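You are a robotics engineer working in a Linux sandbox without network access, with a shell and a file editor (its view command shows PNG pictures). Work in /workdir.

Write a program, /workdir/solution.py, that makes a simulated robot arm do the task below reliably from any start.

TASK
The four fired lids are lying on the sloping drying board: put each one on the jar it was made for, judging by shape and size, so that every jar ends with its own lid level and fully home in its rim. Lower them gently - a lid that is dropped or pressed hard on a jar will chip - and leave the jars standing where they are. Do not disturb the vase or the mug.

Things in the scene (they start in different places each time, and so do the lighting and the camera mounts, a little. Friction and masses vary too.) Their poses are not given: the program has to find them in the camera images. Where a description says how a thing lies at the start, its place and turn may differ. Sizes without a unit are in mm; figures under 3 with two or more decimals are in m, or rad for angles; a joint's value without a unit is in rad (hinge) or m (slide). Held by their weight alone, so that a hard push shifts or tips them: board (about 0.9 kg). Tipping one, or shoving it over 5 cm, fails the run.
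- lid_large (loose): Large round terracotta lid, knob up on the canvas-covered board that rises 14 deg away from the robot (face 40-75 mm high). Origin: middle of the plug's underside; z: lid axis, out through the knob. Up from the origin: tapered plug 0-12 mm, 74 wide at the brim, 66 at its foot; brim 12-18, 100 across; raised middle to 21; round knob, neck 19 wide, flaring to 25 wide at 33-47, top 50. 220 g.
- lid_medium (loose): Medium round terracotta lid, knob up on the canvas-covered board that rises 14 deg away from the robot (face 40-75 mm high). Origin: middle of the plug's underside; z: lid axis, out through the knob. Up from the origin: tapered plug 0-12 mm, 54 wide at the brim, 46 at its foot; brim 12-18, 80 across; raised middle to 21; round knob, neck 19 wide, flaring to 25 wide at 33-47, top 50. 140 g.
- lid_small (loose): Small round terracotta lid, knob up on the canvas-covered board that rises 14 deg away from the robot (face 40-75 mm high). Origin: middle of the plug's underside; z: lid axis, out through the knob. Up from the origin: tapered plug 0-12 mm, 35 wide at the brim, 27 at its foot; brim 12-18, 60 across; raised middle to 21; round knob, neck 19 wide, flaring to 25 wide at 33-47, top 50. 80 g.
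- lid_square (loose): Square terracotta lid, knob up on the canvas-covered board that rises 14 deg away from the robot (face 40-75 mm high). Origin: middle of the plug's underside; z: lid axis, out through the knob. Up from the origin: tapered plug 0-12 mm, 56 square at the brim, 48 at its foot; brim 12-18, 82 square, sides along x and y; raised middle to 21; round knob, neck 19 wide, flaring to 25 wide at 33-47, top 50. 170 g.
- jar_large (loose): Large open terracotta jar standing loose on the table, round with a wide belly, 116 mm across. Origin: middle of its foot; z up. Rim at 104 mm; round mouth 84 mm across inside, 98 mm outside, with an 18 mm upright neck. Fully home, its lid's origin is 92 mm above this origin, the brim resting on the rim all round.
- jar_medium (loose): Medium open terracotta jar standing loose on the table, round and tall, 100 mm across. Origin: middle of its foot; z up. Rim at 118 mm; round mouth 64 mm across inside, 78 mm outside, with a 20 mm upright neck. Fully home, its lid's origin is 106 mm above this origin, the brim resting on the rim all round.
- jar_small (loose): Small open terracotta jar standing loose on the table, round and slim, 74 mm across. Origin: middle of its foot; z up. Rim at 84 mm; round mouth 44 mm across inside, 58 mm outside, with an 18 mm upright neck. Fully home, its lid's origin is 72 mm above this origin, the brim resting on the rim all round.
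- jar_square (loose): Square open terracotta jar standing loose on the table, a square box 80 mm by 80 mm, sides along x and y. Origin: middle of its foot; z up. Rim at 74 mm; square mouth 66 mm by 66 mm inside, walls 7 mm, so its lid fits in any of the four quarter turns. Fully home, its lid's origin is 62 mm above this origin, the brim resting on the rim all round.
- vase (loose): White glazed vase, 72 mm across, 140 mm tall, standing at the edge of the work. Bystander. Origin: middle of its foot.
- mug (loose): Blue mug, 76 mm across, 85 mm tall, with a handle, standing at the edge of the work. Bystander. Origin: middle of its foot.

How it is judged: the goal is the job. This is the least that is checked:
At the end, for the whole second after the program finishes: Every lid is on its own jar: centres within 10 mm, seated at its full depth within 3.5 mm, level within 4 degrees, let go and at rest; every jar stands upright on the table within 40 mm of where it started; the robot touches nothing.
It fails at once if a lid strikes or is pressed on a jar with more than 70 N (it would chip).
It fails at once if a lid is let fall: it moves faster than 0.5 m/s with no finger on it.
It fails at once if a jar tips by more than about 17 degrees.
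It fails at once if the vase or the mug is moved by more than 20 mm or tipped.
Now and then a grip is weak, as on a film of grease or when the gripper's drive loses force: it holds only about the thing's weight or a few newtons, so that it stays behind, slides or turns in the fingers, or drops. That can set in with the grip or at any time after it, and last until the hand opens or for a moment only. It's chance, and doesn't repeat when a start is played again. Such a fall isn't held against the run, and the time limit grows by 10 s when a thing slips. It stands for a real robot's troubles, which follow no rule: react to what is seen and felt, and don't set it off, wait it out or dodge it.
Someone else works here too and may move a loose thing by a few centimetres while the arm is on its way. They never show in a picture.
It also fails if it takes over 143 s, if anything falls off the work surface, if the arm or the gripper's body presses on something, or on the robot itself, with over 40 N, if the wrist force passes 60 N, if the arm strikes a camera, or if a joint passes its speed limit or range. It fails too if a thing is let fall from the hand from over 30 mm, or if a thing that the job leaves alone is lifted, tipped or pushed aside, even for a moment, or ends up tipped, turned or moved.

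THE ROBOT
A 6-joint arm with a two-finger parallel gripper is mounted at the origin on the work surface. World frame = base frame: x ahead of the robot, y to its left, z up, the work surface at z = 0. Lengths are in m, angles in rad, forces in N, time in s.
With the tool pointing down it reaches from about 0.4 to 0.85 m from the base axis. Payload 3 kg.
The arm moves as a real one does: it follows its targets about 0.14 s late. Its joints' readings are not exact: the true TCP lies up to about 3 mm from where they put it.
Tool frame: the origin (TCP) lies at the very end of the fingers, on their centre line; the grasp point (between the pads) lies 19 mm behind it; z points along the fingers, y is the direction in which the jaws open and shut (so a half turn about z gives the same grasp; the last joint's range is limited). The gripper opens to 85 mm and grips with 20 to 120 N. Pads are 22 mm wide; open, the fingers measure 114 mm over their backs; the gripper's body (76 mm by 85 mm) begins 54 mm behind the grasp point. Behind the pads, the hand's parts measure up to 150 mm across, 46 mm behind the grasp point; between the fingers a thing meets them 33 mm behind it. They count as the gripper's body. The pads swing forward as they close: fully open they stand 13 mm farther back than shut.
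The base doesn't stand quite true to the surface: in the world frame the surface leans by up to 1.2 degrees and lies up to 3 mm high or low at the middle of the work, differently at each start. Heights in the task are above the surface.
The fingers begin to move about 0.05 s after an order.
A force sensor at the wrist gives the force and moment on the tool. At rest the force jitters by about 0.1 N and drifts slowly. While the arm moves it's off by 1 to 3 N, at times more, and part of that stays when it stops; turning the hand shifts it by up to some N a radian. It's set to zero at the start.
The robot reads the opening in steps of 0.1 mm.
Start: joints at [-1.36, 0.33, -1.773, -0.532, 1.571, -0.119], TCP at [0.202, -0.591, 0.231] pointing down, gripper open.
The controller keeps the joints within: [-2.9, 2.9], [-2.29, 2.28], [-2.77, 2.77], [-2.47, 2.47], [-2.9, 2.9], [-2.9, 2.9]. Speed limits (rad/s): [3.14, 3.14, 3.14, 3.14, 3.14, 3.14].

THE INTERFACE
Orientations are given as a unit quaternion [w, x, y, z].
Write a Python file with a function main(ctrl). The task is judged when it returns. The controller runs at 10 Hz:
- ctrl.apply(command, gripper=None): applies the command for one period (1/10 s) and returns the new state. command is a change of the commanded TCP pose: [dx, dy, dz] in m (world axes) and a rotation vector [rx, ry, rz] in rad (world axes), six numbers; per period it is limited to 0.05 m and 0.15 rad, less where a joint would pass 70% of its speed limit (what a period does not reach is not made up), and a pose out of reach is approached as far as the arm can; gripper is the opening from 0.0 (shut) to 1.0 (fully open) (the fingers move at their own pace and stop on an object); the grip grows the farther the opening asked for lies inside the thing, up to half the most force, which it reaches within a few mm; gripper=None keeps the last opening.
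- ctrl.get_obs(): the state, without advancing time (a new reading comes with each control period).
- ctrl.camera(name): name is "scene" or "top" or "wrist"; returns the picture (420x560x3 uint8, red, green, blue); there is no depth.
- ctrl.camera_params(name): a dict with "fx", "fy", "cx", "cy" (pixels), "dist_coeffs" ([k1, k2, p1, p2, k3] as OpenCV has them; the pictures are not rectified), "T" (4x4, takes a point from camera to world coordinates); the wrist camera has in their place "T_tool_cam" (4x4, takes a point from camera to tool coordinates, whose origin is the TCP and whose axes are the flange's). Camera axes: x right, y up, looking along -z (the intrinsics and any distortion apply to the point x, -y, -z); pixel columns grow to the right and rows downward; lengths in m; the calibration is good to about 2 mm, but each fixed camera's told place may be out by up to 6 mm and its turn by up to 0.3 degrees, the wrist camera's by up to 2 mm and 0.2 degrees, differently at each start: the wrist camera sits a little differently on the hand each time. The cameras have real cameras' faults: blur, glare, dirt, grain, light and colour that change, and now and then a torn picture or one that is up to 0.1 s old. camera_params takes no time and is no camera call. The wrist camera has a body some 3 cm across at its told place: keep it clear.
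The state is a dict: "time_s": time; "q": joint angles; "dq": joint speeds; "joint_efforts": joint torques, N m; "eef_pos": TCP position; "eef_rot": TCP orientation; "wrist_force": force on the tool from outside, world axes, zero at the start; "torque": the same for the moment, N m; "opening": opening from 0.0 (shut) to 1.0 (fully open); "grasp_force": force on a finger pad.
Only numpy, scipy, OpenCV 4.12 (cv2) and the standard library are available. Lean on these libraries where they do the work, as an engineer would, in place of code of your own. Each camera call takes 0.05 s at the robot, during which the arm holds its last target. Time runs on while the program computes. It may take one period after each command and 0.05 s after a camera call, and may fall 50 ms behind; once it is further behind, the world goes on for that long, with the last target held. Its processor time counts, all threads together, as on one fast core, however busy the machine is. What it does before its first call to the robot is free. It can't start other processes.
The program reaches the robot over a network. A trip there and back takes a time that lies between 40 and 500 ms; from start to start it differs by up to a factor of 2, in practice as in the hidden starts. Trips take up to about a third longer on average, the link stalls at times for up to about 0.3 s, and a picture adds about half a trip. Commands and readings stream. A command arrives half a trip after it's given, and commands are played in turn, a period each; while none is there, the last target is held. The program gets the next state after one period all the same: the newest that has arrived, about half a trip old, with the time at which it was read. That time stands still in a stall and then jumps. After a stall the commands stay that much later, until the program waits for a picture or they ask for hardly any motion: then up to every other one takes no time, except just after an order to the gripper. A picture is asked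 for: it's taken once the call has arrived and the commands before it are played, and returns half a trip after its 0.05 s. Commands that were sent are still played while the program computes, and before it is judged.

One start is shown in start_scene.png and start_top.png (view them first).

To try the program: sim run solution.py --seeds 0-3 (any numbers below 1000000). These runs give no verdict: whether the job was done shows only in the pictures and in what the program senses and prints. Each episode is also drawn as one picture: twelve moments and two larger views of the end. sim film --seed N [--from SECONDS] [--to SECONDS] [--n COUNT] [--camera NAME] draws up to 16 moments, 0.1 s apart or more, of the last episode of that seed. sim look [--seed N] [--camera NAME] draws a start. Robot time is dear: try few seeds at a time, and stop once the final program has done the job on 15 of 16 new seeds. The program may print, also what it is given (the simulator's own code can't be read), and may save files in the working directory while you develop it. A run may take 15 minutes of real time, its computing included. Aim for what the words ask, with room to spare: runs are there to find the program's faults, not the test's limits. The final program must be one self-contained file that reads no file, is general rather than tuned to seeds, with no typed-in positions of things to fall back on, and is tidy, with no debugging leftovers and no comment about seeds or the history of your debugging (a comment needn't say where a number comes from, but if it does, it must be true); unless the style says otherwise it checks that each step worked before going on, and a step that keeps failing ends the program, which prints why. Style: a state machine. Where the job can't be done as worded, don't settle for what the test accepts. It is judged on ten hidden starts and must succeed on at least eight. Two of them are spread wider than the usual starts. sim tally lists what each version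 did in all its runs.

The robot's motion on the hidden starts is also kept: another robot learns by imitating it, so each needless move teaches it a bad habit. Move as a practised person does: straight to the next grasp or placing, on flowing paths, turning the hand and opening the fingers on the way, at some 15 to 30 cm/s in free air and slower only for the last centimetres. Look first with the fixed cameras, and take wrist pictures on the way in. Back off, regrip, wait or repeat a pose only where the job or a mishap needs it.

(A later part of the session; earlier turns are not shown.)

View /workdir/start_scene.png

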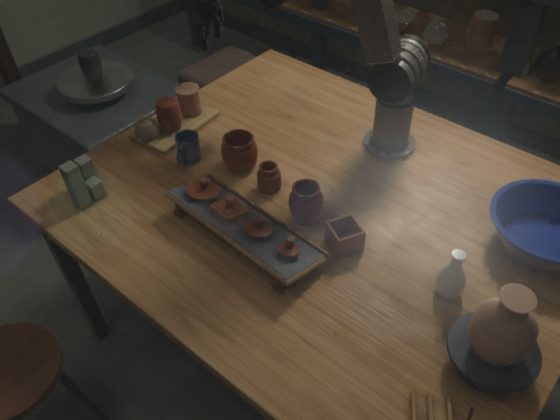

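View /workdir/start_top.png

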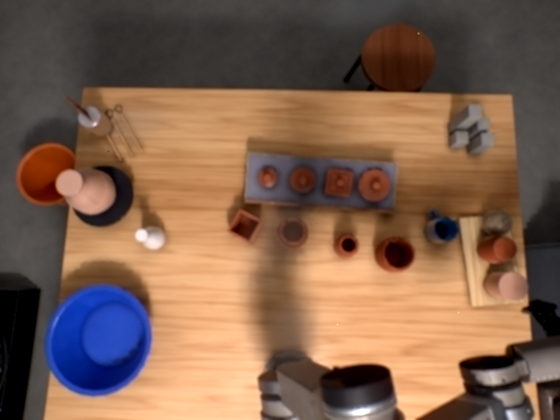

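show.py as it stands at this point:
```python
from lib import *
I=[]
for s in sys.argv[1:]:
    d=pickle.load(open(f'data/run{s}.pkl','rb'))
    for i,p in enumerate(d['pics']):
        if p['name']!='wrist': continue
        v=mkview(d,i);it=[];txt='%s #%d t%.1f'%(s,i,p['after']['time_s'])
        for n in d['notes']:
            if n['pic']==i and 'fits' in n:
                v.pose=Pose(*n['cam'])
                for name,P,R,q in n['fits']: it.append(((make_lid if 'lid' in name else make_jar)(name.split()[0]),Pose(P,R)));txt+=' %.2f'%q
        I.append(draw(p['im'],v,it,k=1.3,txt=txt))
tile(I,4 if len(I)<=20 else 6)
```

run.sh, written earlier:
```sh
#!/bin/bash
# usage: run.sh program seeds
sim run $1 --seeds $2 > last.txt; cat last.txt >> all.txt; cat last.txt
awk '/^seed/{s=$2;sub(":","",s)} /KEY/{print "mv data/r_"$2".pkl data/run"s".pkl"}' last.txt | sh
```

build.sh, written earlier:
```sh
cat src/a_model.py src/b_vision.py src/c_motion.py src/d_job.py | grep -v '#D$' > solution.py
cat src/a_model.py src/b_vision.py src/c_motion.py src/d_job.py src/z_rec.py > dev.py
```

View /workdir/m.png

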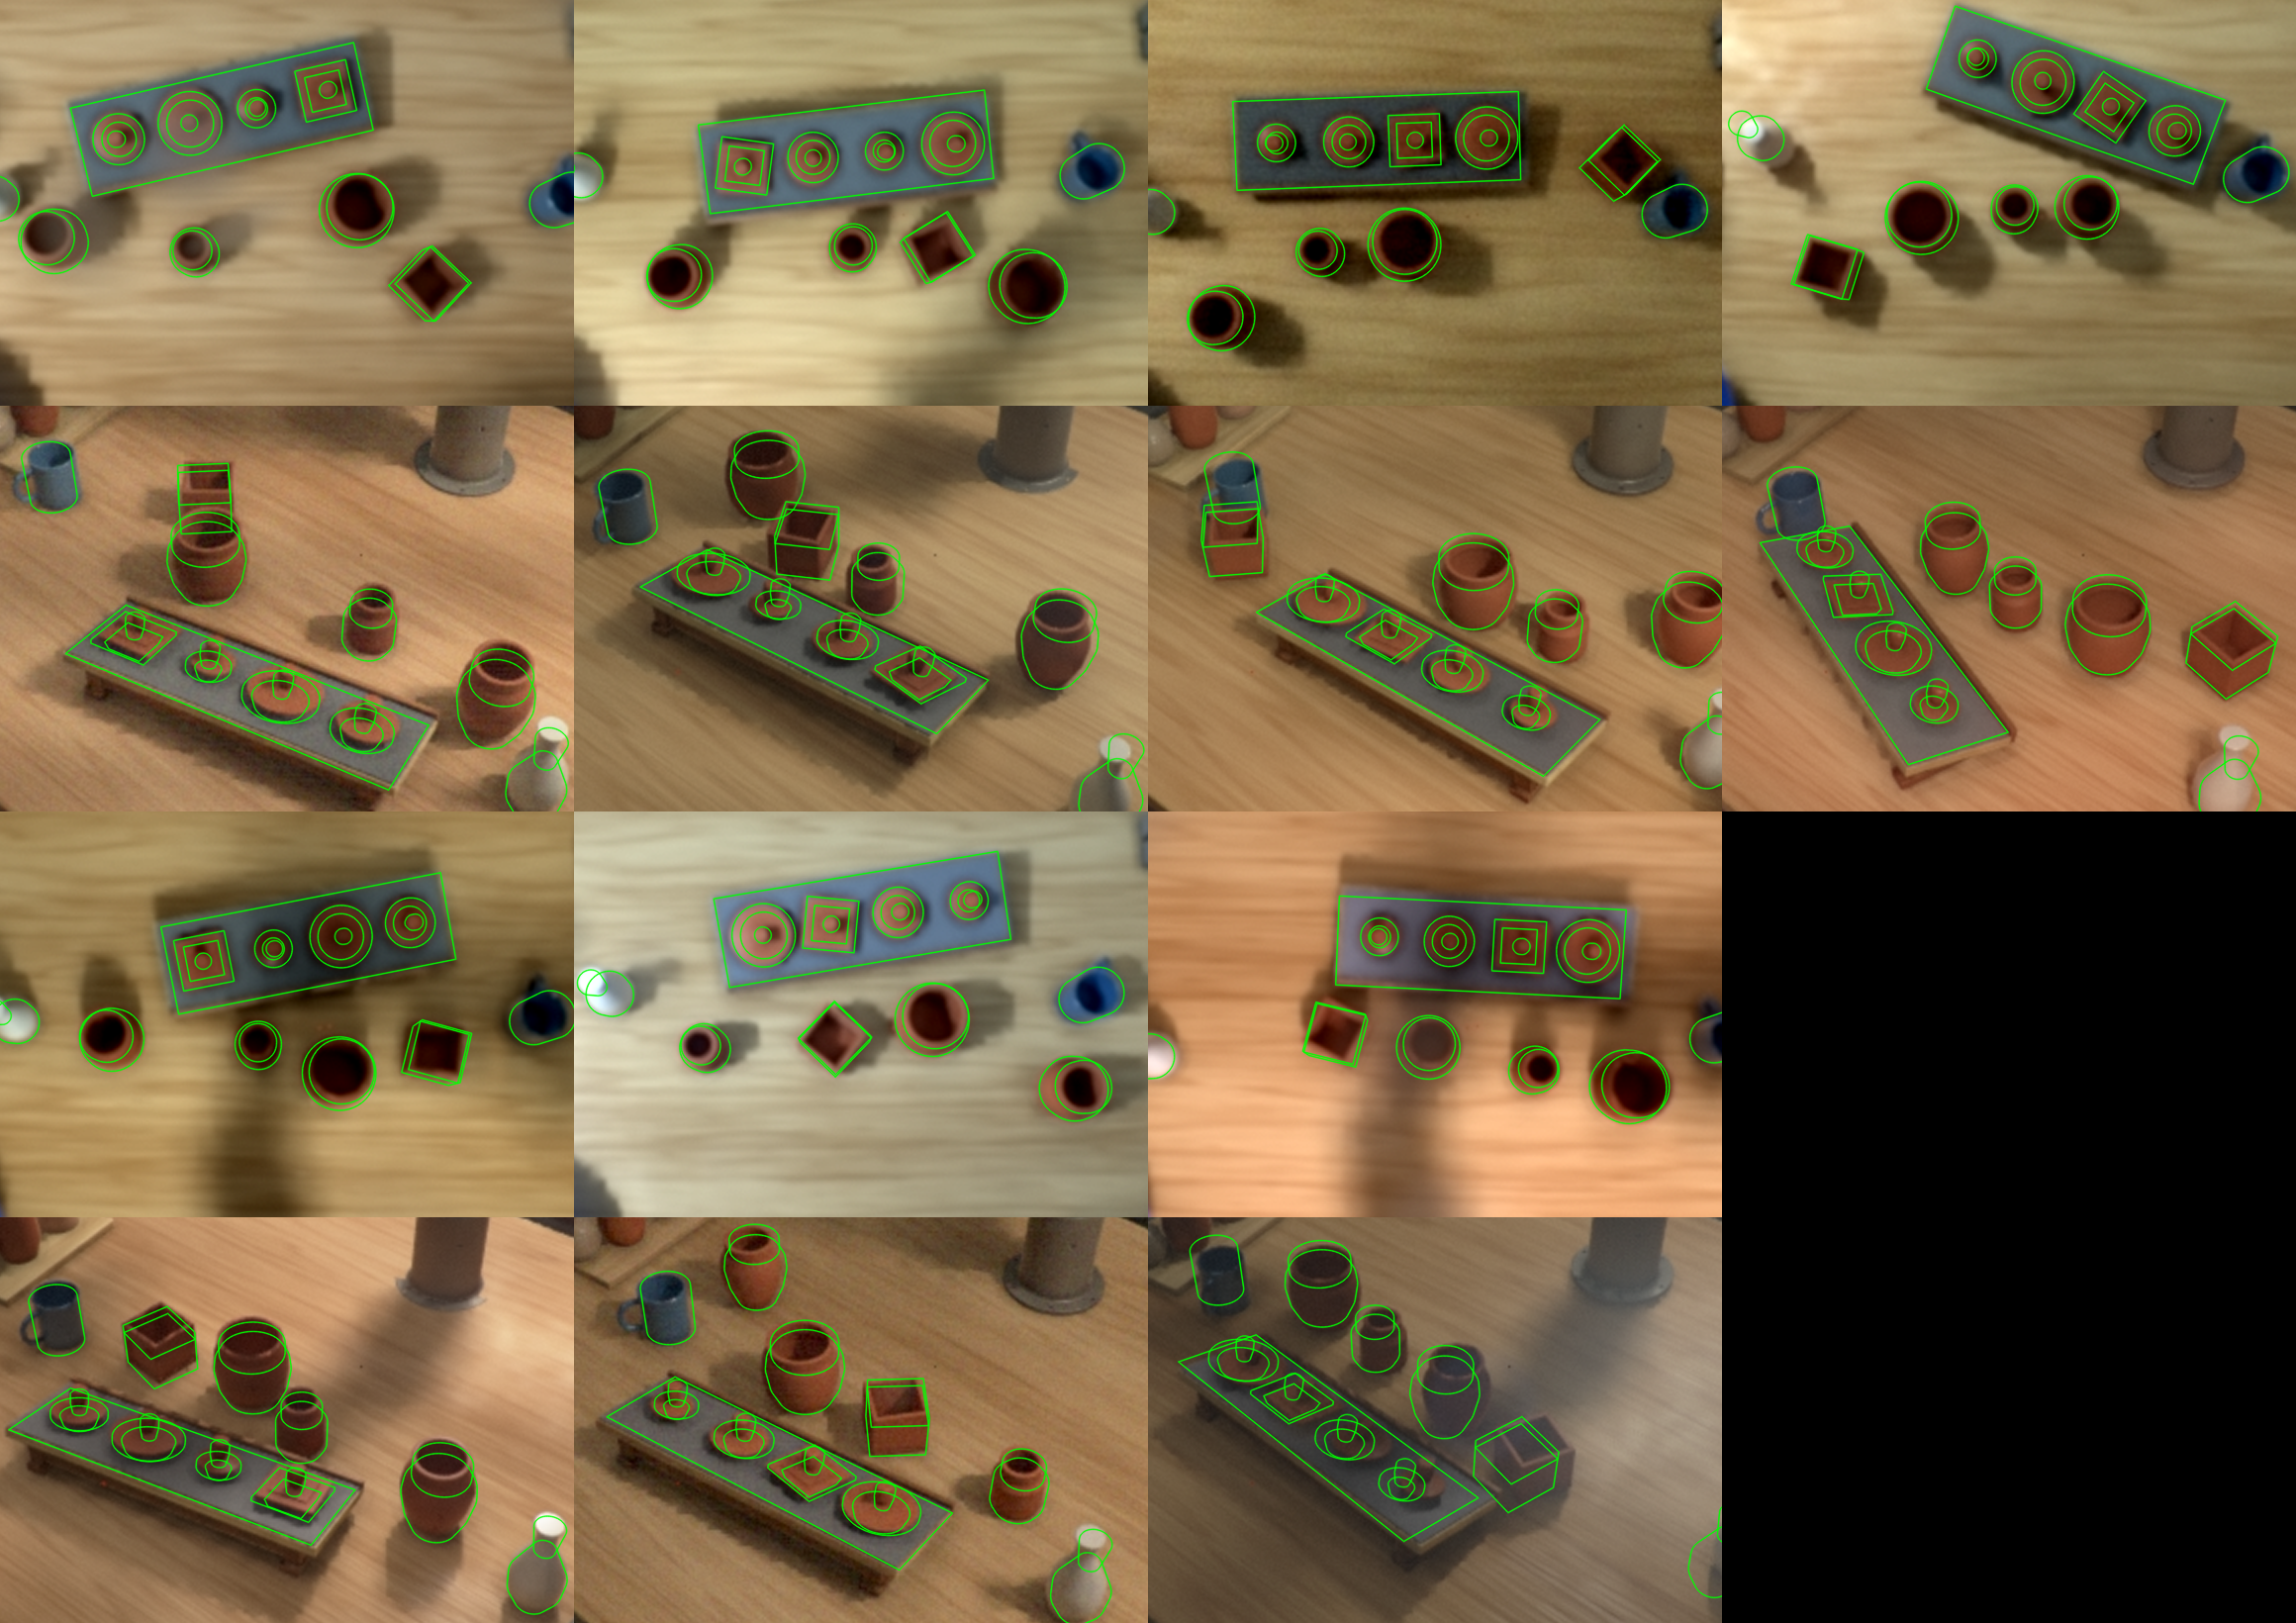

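```bash
cd /workdir; sh build.sh; sim tally; ./run.sh dev.py 2-4; python3 show.py 2
```

View /workdir/m.png

```text
version 1, probe.py: 6 runs, on seeds 0-5; peak wrist force 0 N, highest fall 0 mm, largest shift of a thing to be left alone 0 mm
version 2, explore.py: 1 runs, on seeds 1; peak wrist force 31 N, highest fall 0 mm, largest shift of a thing to be left alone 0 mm
The program as it stands hasn't run.
seed 2: ran (36.23 s, 0.68 s of it while the program computed)
  peaks (forces smoothed over 0.04 s; joint_speed as a share of its limit): {'wrist_N': 25.03, 'joint_speed': 0.38}
  printed:
    KEY 0.31185
    survey 0.78
      aim large lid m0.89 q0.89 [-3.5  1.4 -5.1]
      held q0.98 [ 0.  -1.5 28.2] [-1.   0.8]
      rise -5.2 [ 0.605 -0.105  0.052]
      held q0.91 [ 0.  -1.5 29.1] [-1.5  0.5]
      align m0.87 q0.90 [-4.5 -4.8 -2.1] [-2.3 -5.  -2.2] yaw 0.0
      proud -2.8 doubt 4.8 [ 0.427  0.019 -0.002]
      release q0.84 [ 1.1 -0.5  0.1] tilt 0.7
    10.9 s: the large lid is home
      aim medium lid m0.91 q0.91 [ 0.7  2.8 -2.4]
      held q0.98 [-0.2 -1.4 27.7] [-0.5  0.4]
      rise -1.9 [0.595 0.118 0.056]
      held q0.96 [-0.3 -1.4 28.8] [-0.8  0.3]
      align m0.90 q0.80 [-2.3 -2.4 -2.9] [-1.  -2.2 -2.8] yaw -0.0
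      proud 1.7 doubt 5.6 [ 0.309  0.303 -0.003]
      release q0.82 [ 0.3  0.5 -0.8] tilt 0.8
    18.7 s: the medium lid is home
      aim small lid m0.92 q0.91 [-3.2  1.1 -2.6]
      held q1.00 [ 1.1 -1.2 27.3] [0.3 0.4]
      rise -1.2 [0.589 0.232 0.057]
      held q0.88 [ 0.8 -1.4 28.5] [0.  0.4]
      align m0.84 q0.90 [-2.2 -0.1 -2.7] [-1.6  0.5 -2.8] yaw -5.8
      proud -0.8 doubt 2.4 [ 0.413  0.16  -0.003]
      release q0.89 [-0.4  0.3 -3.7] tilt 0.9
    26.3 s: the small lid is home
      aim square lid m0.91 q0.90 [ 2.1 -2.6 -2.7]
      held q1.00 [-0.3 -0.3 28.7] [-0.8 -0.5]
      rise -3.7 [0.6   0.007 0.054]
      held q0.91 [ 0.2  1.  26.8] [-0.6 -0.9]
      align m0.86 q1.00 [ 0.8 -4.8 -7.7] [ 1.7 -4.3 -7.8] yaw 0.4
      proud 1.0 doubt 4.3 [ 0.57  -0.334 -0.008]
      release q0.93 [-0.3  0.3 -3.3] tilt 2.2
    34.2 s: the square lid is home
    All four lids are on their jars.
seed 3: ran (35.34 s, 0.8 s of it while the program computed)
  peaks (forces smoothed over 0.04 s; joint_speed as a share of its limit): {'wrist_N': 24.77, 'joint_speed': 0.36}
  printed:
    KEY 0.30613
    survey 0.84
      aim medium lid m0.92 q0.93 [-0.1  4.3 -3.8]
      held q1.00 [-0.3 -1.1 27.9] [-0.4 -0.3]
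      rise -3.6 [ 0.601 -0.257  0.053]
      held q0.90 [-0.4 -1.3 27.5] [-0.2 -0.1]
      align m0.85 q0.75 [-3.  -1.4 -1.8] [-1.6 -2.7 -1.8] yaw -0.1
      proud -3.8 doubt 4.5 [ 0.471 -0.12  -0.002]
      release q0.78 [ 0.5 -0.1 -3. ] tilt 1.5
    9.3 s: the medium lid is home
      aim large lid m0.92 q0.88 [-0.6  2.8 -1.8]
      held q1.00 [-0.1 -1.7 28.8] [-0.9  0.7]
      rise -2.4 [ 0.677 -0.044  0.055]
      held q0.86 [ 0.3 -1.6 29.5] [-1.6  1. ]
      align m0.86 q0.87 [-4.4  1.6 -3.8] [-2.3 -1.7 -3.7] yaw -0.0
      proud -2.1 doubt 4.9 [ 0.447  0.141 -0.004]
      release q0.90 [ 0.5 -0.   0.3] tilt 0.6
    17.1 s: the large lid is home
      aim small lid m0.93 q0.93 [ 0.3  2.2 -3.1]
      held q1.00 [-0.1 -0.5 25.6] [-0.1 -0.5]
      rise -0.6 [0.713 0.061 0.057]
      held q0.91 [-0.1 -0.4 25.3] [-0.  -1.1]
      align m0.85 q0.81 [-1.4  2.8 -5.2] [ 0.7  0.9 -5.3] yaw -0.1
      proud 0.0 doubt 2.5 [ 0.47  -0.003 -0.005]
      release q0.78 [-0.3  1.1 -2.9] tilt 0.7
    24.3 s: the small lid is home
      aim square lid m0.91 q0.93 [ 1.6  0.  -1.2]
      held q1.00 [-0.6 -0.6 28.7] [-0.5 -0.2]
      rise -2.1 [ 0.638 -0.154  0.055]
      held q0.96 [-0.5 -0.7 29.9] [-1.  0.]
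      align m0.83 q0.96 [-0.3 -2.2 -6.7] [-0.5 -1.7 -6.6] yaw -0.4
      proud 0.9 doubt 3.6 [ 0.368  0.29  -0.007]
      release q0.93 [ 1.   0.1 -0.1] tilt 1.4
    33.4 s: the square lid is home
    All four lids are on their jars.
seed 4: ran (54.22 s, 1.26 s of it while the program computed)
  peaks (forces smoothed over 0.04 s; joint_speed as a share of its limit): {'wrist_N': 12.77, 'joint_speed': 0.48}
  printed:
    KEY 0.32170
    survey 0.81
      aim medium lid m0.92 q0.87 [ 5.6  1.9 -2. ]
      held q1.00 [ 1.4 -0.4 28.1] [-4.5 -0.8]
      rise -2.0 [ 0.662 -0.197  0.056]
      held q0.85 [ 1.9 -0.4 29.6] [-5.9 -0.7]
      align m0.86 q0.83 [-4.2 -3.1  0.2] [ 0.2 -2.9  0. ] yaw 5.9
      proud -0.2 doubt 7.0 [0.462 0.274 0.   ]
      release q0.91 [ 1.7 -0.6 -2.3] tilt 5.0
    11.0 s: the medium lid is home
      aim square lid m0.88 q0.92 [-2.1  2.2 -2.1]
      held q1.00 [-0.3 -0.3 28.6] [-0.9 -0.9]
      rise -2.2 [0.592 0.135 0.056]
      held q0.96 [-1.1 -0.5 29.3] [-0.5 -0.8]
      align m0.86 q0.91 [ 0.7  2.1 -1. ] [ 2.2  1.1 -1. ] yaw 8.5
      proud 2.0 doubt 5.5 [ 0.451 -0.24  -0.001]
      release q0.89 [ 1.9 -1.1 -3.8] tilt 6.0
    19.5 s: the square lid does not look home
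      aim square lid m0.73 q0.86 [-0.2 -0.4  3.5]
      held q0.77 [ 0.1 -2.8 29.7] [-0.3  0.2]
      held q0.85 [-0.2 -2.7 29.8] [-0.8  0.6]
      align m0.82 q0.89 [-2.1 -0.4  1.8] [0.3 0.2 1.8] yaw 0.1
      proud -0.0 doubt 2.9 [ 0.451 -0.24   0.001]
      release q0.75 [ 3.6 -0.6 -2.9] tilt 6.4
    25.1 s: the square lid does not look home
      aim square lid m0.69 q0.91 [-1.1 -0.8  1.5]
      held q0.92 [-1.7 -0.9 28.8] [-0.1  0.2]
      held q0.92 [-1.9 -0.9 29. ] [-0.4  0.6]
      align m0.84 q0.87 [-2.1 -0.4  0. ] [ 0.5  0.3 -0. ] yaw -0.1
      proud -1.0 doubt 2.5 [ 0.452 -0.24   0.001]
      release q0.75 [ 4.5  0.9 -4.2] tilt 8.6
    30.9 s: the square lid does not look home
      aim square lid m0.71 q0.83 [-1.3 -0.9  6.4]
      held q0.95 [-0.4 -0.  31.5] [0.6 0.5]
      held q0.91 [-0.6 -0.1 31.8] [0.7 0.6]
      align m0.83 q0.91 [-2.1 -0.4 -0.2] [-0.2  0.  -0.3] yaw 0.1
      proud 0.5 doubt 2.3 [ 0.452 -0.24   0.   ]
      release q0.83 [ 2.8  1.  -2. ] tilt 5.3
    36.3 s: the square lid is home
      aim large lid m0.92 q0.85 [-0.9 -3.6 -2.4]
      held q1.00 [ 2.4 -0.5 28.9] [-3.2 -0.8]
      rise -3.1 [ 0.638 -0.088  0.055]
      held q0.83 [ 3.8 -0.4 29.4] [-7.4 -0.6]
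      align m0.85 q0.81 [-2.3 -0.4  0.8] [ 2.2 -1.2  0.8] yaw 0.0
      proud 0.5 doubt 2.3 [ 0.416 -0.084  0.001]
      release q0.81 [ 2.2 -0.2 -1.8] tilt 4.4
    43.8 s: the large lid is home
      aim small lid m0.92 q0.97 [-0.4  1.7 -4.1]
      held q1.00 [-0.4 -0.6 27.6] [ 0.2 -0.6]
      rise -3.6 [0.614 0.025 0.054]
      held q0.93 [ 0.  -0.5 25.6] [-2. -1.]
      align m0.86 q0.81 [-4.5 -0.9  0.1] [ 0.9 -1.3  0.1] yaw 0.0
      proud 0.8 doubt 2.3 [0.46  0.044 0.   ]
      release q0.82 [ 3.2 -0.4 -2. ] tilt 6.1
    50.6 s: the small lid does not look home
      aim small lid m0.28 q0.23 [41.6 10.7  1.7]
    51.5 s: the small lid is not where it was expected
      aim small lid m0.27 q0.00 [-27.6 -59.9  -2.2]
    52.3 s: the small lid is not where it was expected
seed 2 drawn, picture: /workdir/pics/film_10_2.png
seed 3 drawn, picture: /workdir/pics/film_10_3.png
seed 4 drawn, picture: /workdir/pics/film_10_4.png
3 run
```

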